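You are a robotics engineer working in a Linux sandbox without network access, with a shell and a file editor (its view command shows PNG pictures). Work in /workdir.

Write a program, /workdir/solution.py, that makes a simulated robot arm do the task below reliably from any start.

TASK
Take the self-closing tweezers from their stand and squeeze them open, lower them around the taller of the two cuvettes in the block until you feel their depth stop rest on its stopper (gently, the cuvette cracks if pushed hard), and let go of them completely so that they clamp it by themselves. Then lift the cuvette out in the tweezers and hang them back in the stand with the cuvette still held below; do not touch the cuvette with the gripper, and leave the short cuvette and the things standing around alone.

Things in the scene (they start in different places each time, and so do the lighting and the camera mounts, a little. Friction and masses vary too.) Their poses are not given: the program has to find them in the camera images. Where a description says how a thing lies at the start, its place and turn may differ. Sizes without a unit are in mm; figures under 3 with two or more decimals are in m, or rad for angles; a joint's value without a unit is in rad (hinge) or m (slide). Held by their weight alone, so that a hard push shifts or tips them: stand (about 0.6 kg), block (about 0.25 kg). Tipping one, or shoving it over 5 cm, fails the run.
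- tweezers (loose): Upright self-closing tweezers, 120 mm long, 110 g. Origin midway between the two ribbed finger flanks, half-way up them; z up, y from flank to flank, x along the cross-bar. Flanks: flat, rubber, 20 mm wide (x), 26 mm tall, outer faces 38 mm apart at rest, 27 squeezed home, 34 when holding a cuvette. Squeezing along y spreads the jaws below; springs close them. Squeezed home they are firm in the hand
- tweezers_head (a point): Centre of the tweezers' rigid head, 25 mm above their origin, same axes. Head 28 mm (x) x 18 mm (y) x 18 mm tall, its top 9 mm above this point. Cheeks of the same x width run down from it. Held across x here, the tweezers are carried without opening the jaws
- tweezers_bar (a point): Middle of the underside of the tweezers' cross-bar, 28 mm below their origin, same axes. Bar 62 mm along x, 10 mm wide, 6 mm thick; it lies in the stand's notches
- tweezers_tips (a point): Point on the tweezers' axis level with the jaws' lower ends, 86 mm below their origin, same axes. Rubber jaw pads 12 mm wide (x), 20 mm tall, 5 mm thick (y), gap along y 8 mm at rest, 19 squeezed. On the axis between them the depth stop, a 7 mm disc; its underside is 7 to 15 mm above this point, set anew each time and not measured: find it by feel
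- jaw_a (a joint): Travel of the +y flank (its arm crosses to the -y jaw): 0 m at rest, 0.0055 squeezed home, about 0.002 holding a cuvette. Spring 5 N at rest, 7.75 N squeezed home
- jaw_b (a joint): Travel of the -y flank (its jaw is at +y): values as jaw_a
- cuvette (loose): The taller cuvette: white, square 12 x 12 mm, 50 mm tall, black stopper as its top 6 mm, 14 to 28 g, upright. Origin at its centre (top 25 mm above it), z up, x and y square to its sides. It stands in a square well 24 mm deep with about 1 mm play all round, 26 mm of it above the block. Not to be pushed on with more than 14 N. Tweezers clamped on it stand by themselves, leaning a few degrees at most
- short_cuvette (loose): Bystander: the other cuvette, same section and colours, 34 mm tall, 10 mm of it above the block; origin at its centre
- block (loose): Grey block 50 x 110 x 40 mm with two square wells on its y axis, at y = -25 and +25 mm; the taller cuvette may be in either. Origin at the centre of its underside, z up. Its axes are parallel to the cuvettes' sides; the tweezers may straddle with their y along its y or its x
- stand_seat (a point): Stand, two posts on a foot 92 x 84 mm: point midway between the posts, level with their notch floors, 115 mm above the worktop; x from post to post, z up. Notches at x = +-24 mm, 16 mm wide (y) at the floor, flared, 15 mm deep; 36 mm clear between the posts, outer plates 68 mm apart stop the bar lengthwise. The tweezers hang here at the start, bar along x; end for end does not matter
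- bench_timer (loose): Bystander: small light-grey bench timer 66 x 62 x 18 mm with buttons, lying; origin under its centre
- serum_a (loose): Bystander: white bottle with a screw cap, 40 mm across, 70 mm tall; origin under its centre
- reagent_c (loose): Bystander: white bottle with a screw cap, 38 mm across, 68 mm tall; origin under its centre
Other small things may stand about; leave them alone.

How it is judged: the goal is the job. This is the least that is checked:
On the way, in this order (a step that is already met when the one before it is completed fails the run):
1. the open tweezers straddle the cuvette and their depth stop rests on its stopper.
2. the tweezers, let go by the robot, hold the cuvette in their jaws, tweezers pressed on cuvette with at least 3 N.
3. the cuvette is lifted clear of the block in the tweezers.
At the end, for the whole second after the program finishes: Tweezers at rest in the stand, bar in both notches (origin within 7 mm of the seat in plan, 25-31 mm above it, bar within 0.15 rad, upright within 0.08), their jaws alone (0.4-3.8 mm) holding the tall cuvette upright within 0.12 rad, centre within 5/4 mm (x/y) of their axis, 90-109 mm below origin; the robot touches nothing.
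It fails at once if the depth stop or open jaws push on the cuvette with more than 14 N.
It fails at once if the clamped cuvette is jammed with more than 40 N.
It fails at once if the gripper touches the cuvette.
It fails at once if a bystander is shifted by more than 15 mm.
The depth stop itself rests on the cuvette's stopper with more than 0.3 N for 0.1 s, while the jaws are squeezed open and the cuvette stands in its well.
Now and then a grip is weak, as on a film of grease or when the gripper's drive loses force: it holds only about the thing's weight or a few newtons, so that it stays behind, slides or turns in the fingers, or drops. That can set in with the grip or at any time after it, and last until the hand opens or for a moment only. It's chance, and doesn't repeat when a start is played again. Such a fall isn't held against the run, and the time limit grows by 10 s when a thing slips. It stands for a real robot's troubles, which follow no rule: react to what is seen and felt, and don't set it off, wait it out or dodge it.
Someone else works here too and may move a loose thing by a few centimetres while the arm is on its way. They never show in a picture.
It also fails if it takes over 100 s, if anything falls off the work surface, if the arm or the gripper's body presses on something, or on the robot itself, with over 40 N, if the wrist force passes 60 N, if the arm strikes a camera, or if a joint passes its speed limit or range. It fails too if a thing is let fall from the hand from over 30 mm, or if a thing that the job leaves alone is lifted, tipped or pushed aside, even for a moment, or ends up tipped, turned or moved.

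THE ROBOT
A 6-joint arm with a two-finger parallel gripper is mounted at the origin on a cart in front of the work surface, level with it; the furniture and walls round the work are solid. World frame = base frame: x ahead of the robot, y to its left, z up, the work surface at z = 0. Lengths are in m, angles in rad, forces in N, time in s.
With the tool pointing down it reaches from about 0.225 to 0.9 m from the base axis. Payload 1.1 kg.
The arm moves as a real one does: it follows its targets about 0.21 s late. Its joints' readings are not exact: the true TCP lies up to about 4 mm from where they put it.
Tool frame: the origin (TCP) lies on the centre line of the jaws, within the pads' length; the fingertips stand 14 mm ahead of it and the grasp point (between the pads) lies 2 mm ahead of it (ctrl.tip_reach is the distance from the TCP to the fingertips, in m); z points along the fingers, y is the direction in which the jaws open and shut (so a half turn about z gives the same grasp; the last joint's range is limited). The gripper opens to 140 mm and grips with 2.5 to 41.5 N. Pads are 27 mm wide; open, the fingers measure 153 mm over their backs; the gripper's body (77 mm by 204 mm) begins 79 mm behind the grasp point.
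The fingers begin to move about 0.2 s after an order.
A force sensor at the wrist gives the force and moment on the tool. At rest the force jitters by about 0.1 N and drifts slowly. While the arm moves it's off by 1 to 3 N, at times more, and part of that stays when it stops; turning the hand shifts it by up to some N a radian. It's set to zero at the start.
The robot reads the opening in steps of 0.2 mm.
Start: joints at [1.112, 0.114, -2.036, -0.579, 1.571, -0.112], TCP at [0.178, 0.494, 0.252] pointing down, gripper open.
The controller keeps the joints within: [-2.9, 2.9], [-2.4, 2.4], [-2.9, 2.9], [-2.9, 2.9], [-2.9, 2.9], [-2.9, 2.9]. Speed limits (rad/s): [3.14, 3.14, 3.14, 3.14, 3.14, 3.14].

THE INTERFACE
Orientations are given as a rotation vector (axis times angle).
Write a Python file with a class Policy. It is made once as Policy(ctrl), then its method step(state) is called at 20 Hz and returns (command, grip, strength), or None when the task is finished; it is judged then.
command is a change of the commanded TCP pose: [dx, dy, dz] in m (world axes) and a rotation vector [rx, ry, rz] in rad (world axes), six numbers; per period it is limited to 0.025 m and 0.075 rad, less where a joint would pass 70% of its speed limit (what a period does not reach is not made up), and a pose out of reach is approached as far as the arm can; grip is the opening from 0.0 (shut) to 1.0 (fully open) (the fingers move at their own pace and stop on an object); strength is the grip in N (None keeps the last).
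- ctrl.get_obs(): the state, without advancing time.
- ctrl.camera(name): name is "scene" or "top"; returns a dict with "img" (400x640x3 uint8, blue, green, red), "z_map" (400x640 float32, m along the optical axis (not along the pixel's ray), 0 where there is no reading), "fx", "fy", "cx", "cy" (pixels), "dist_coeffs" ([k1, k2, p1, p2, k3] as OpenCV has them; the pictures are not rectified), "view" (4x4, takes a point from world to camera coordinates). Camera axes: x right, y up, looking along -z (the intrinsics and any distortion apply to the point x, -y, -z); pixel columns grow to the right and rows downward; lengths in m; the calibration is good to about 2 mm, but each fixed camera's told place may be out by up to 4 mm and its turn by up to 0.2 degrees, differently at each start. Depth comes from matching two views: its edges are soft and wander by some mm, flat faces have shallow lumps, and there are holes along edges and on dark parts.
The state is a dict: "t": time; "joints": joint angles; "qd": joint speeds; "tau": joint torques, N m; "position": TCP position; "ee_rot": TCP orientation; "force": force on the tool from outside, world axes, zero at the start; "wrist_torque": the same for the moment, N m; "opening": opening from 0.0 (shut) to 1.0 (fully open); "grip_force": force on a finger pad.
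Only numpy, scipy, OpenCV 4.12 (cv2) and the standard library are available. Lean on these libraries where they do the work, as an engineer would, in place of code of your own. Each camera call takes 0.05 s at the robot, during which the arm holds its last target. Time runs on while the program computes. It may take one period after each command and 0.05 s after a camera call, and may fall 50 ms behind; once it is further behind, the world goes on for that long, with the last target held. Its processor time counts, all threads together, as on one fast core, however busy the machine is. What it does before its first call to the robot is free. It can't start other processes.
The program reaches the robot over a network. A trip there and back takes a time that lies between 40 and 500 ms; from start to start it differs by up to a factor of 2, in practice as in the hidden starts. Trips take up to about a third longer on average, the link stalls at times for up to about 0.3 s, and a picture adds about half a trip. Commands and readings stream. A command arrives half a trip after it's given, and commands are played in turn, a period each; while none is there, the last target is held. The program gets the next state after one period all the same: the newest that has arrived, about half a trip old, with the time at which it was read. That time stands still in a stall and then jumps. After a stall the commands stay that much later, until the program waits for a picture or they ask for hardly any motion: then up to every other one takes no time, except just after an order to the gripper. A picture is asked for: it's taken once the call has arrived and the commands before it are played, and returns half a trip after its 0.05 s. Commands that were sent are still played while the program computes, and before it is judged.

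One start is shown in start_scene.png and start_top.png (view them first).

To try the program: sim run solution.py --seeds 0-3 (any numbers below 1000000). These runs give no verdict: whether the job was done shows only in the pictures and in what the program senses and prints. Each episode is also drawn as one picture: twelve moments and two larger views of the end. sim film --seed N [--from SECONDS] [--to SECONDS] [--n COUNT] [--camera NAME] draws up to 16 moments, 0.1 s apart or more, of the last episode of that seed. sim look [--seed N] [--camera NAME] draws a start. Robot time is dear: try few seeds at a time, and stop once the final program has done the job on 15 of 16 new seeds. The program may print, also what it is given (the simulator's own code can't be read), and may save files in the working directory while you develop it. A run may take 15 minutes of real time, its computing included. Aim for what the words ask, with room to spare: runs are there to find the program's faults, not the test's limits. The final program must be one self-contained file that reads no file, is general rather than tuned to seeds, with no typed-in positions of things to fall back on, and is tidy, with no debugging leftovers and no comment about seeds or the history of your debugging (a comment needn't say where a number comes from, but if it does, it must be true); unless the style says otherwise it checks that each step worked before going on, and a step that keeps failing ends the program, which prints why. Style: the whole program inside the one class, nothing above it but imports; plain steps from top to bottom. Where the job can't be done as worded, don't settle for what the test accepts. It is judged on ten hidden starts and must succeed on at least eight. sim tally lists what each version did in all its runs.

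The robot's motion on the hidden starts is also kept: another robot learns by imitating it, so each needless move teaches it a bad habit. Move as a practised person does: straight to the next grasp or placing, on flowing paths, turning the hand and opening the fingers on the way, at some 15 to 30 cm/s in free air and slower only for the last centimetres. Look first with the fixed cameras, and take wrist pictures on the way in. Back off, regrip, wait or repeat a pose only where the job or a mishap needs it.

View /workdir/start_scene.png

View /workdir/start_top.png

```bash
cd /workdir; ls -la; sim --help; sim run --help; sim film --help; sim look --help; nproc; python3 -c "import matplotlib; print(matplotlib.__version__)"
```

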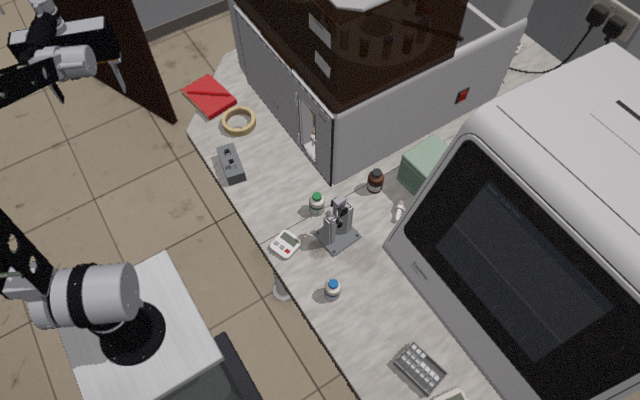

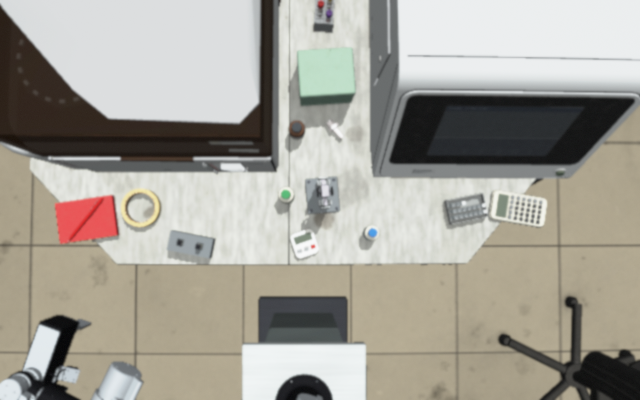

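```text
total 708
drwxr-xr-x  3 agent agent   4096 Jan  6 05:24 .
drwxr-xr-x 23 root  root    4096 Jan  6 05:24 ..
drwxr-xr-x  2 agent agent   4096 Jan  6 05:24 pics
-rw-r--r--  1 agent agent 451759 Jan  1  1970 start_scene.png
-rw-r--r--  1 agent agent 255217 Jan  1  1970 start_top.png
usage: sim [-h] {run,look,film,tally} ...

positional arguments:
  {run,look,film,tally}

options:
  -h, --help            show this help message and exit
usage: sim run [-h] [--seeds SEEDS] [--film] program

positional arguments:
  program

options:
  -h, --help     show this help message and exit
  --seeds SEEDS
  --film
usage: sim film [-h] [--seed SEED] [--from START] [--to STOP] [--n N]
                [--camera CAMERA]

options:
  -h, --help       show this help message and exit
  --seed SEED
  --from START
  --to STOP
  --n N
  --camera CAMERA
usage: sim look [-h] [--seed SEED] [--camera CAMERA]

options:
  -h, --help       show this help message and exit
  --seed SEED
  --camera CAMERA
4
Traceback (most recent call last):
  File "<string>", line 1, in <module>
    import matplotlib; print(matplotlib.__version__)
    ^^^^^^^^^^^^^^^^^
ModuleNotFoundError: No module named 'matplotlib'
```

```bash
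cd /workdir; mkdir -p data; cat > probe.py <<'E'
import numpy as np, pickle, time, os
class Policy:
    def __init__(s, ctrl):
        s.c=ctrl; s.n=0
        print([a for a in dir(ctrl) if not a.startswith('_')], ctrl.tip_reach)
    def step(s, st):
        if s.n==0:
            print(st)
            d={}
            for k in range(3):
              for n in ('scene','top'):
                d[n+str(k)]=s.c.camera(n); print(s.c.get_obs()['t'])
            d['st']=st
            i=len(os.listdir('/workdir/data'))
            pickle.dump(d,open('/workdir/data/p%d.pkl'%i,'wb'))
        s.n+=1
        if s.n>3: return None
        print(st['t'])
        return np.zeros(6),1.0,None
E
sim run probe.py --seeds 0-5; ls data pics; sim tally
```

```text
seed 0: ran (3.78 s)
  peaks (forces smoothed over 0.04 s; joint_speed as a share of its limit): {'wrist_N': 0.02, 'joint_speed': 0.0}
  printed:
    ['PlanningError', 'camera', 'get_obs', 'tip_reach'] 0.014
    {'t': 0.0, 'joints': array([ 1.11199845,  0.11381642, -2.03698355, -0.57775697,  1.57080188,
           -0.11200454]), 'qd': array([ 0.0018037 , -0.00103491, -0.00383874, -0.00182864, -0.00328038,
            0.00013044]), 'tau': array([ 1.60971163e-02, -1.46205813e+01,  1.02700933e+01, -2.17329050e+00,
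           -6.31807906e-03,  8.47338434e-03]), 'position': array([0.17810232, 0.49306766, 0.25171475]), 'ee_rot': array([ 2.57051404,  1.80424955, -0.00310017]), 'force': array([0., 0., 0.]), 'wrist_torque': array([-6.15304141e-05, -8.65752584e-04,  5.23702742e-04]), 'grip_force': 0.0, 'opening': 0.9996705814952737}
    0.2583
    0.625
    0.9917
    1.35
    1.725
    2.1167
    0.0
    2.1583
    2.2
seed 1: ran (3.45 s)
  peaks (forces smoothed over 0.04 s; joint_speed as a share of its limit): {'wrist_N': 0.02, 'joint_speed': 0.0}
  printed:
    ['PlanningError', 'camera', 'get_obs', 'tip_reach'] 0.014
    {'t': 0.0, 'joints': array([ 1.11200047,  0.11381827, -2.03698637, -0.57775898,  1.57080245,
           -0.1119992 ]), 'qd': array([-0.00080334,  0.00080287, -0.0032827 , -0.00041651,  0.0039742 ,
            0.00341993]), 'tau': array([  0.02067233, -14.64824754,  10.28053556,  -2.17015726,
             0.01699617,   0.0196814 ]), 'position': array([0.17810088, 0.4930674 , 0.25171277]), 'ee_rot': array([ 2.5705164 ,  1.80424483, -0.00310425]), 'force': array([0., 0., 0.]), 'wrist_torque': array([0.01003456, 0.00668932, 0.00378113]), 'grip_force': 0.0, 'opening': 0.9996705814952737}
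    0.2333
    0.5333
    0.8667
    1.1667
    1.4667
    1.8083
    0.0
    1.8583
    1.9167
seed 2: ran (3.3 s)
  peaks (forces smoothed over 0.04 s; joint_speed as a share of its limit): {'wrist_N': 0.02, 'joint_speed': 0.0}
  printed:
    ['PlanningError', 'camera', 'get_obs', 'tip_reach'] 0.014
    {'t': 0.0, 'joints': array([ 1.11200319,  0.11381834, -2.03698507, -0.57775716,  1.57080025,
           -0.11199758]), 'qd': array([-0.00127347, -0.00155092,  0.00233403,  0.00110062,  0.00214746,
           -0.00264165]), 'tau': array([ 1.61729095e-02, -1.46668451e+01,  1.02692688e+01, -2.17371110e+00,
           -4.40366648e-03, -1.51635994e-02]), 'position': array([0.17810004, 0.49306781, 0.25171307]), 'ee_rot': array([ 2.57051359,  1.80424497, -0.0031034 ]), 'force': array([0., 0., 0.]), 'wrist_torque': array([-0.00015404,  0.0014578 ,  0.00109932]), 'grip_force': 0.0, 'opening': 0.9996705814952737}
    0.2
    0.5167
    0.8167
    1.1
    1.3917
    1.6833
    0.0
    1.7333
    1.775
seed 3: ran (3.93 s)
  peaks (forces smoothed over 0.04 s; joint_speed as a share of its limit): {'wrist_N': 0.02, 'joint_speed': 0.0}
  printed:
    ['PlanningError', 'camera', 'get_obs', 'tip_reach'] 0.014
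    {'t': 0.0, 'joints': array([ 1.11200123,  0.11381797, -2.03698708, -0.57775739,  1.57080516,
           -0.11200026]), 'qd': array([-0.00189433,  0.00202194,  0.00034921,  0.00185108, -0.00088165,
           -0.00175633]), 'tau': array([-1.48553688e-03, -1.46980909e+01,  1.02645157e+01, -2.15004105e+00,
            5.55232272e-03, -2.99148454e-03]), 'position': array([0.17809968, 0.49306721, 0.25171234]), 'ee_rot': array([ 2.57051591,  1.80424798, -0.00310907]), 'force': array([0., 0., 0.]), 'wrist_torque': array([-0.00789966,  0.0012373 ,  0.00602211]), 'grip_force': 0.0, 'opening': 0.9996705814952737}
    0.275
    0.6583
    1.0333
    1.45
    1.8667
    2.25
    0.0
    2.3
    2.3417
seed 4: ran (4.21 s)
  peaks (forces smoothed over 0.04 s; joint_speed as a share of its limit): {'wrist_N': 0.02, 'joint_speed': 0.0}
  printed:
    ['PlanningError', 'camera', 'get_obs', 'tip_reach'] 0.014
    {'t': 0.0, 'joints': array([ 1.11200095,  0.11381835, -2.03698564, -0.57775577,  1.57080287,
           -0.1120004 ]), 'qd': array([-0.00049355,  0.00103103, -0.00113569, -0.00194241, -0.00187693,
            0.00102722]), 'tau': array([ 1.24934696e-02, -1.46832150e+01,  1.02644212e+01, -2.16534437e+00,
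           -2.32720037e-02, -1.15112694e-02]), 'position': array([0.17810039, 0.49306717, 0.25171258]), 'ee_rot': array([ 2.57051418,  1.80424649, -0.0031081 ]), 'force': array([0., 0., 0.]), 'wrist_torque': array([ 0.00140134, -0.00262097,  0.01226484]), 'grip_force': 0.0, 'opening': 0.9996705814952737}
    0.2917
    0.7333
    1.1583
    1.575
    2.05
    2.475
    0.0
    2.525
    2.575
seed 5: ran (4.03 s)
  peaks (forces smoothed over 0.04 s; joint_speed as a share of its limit): {'wrist_N': 0.02, 'joint_speed': 0.0}
  printed:
    ['PlanningError', 'camera', 'get_obs', 'tip_reach'] 0.014
    {'t': 0.0, 'joints': array([ 1.11200138,  0.11381621, -2.03698616, -0.57776047,  1.57080325,
           -0.11200293]), 'qd': array([ 9.42900955e-04,  4.11706316e-03, -1.90134152e-03, -3.62445294e-03,
            1.02502395e-03,  7.11678454e-05]), 'tau': array([ 1.45803803e-02, -1.47218835e+01,  1.02432890e+01, -2.15562005e+00,
           -2.89346379e-02,  9.85661329e-03]), 'position': array([0.17810045, 0.493068  , 0.25171417]), 'ee_rot': array([ 2.57051426,  1.80425225, -0.0030997 ]), 'force': array([0., 0., 0.]), 'wrist_torque': array([-0.01180357, -0.00415145, -0.00100701]), 'grip_force': 0.0, 'opening': 0.9996705814952737}
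    0.2583
    0.675
    1.05
    1.4583
    1.8833
    2.325
    0.0
    2.3833
    2.4417
seed 0 drawn, picture: /workdir/pics/film_6_0.png
seed 1 drawn, picture: /workdir/pics/film_6_1.png
seed 2 drawn, picture: /workdir/pics/film_6_2.png
seed 3 drawn, picture: /workdir/pics/film_6_3.png
seed 4 drawn, picture: /workdir/pics/film_6_4.png
seed 5 drawn, picture: /workdir/pics/film_6_5.png
6 run
data:
p0.pkl
p1.pkl
p2.pkl
p3.pkl
p4.pkl
p5.pkl

pics:
film_6_0.png
film_6_1.png
film_6_2.png
film_6_3.png
film_6_4.png
film_6_5.png
version 1, probe.py: 6 runs, on seeds 0-5; peak wrist force 0 N, highest fall 0 mm, largest shift of a thing to be left alone 0 mm
The program as it stands hasn't run.
```

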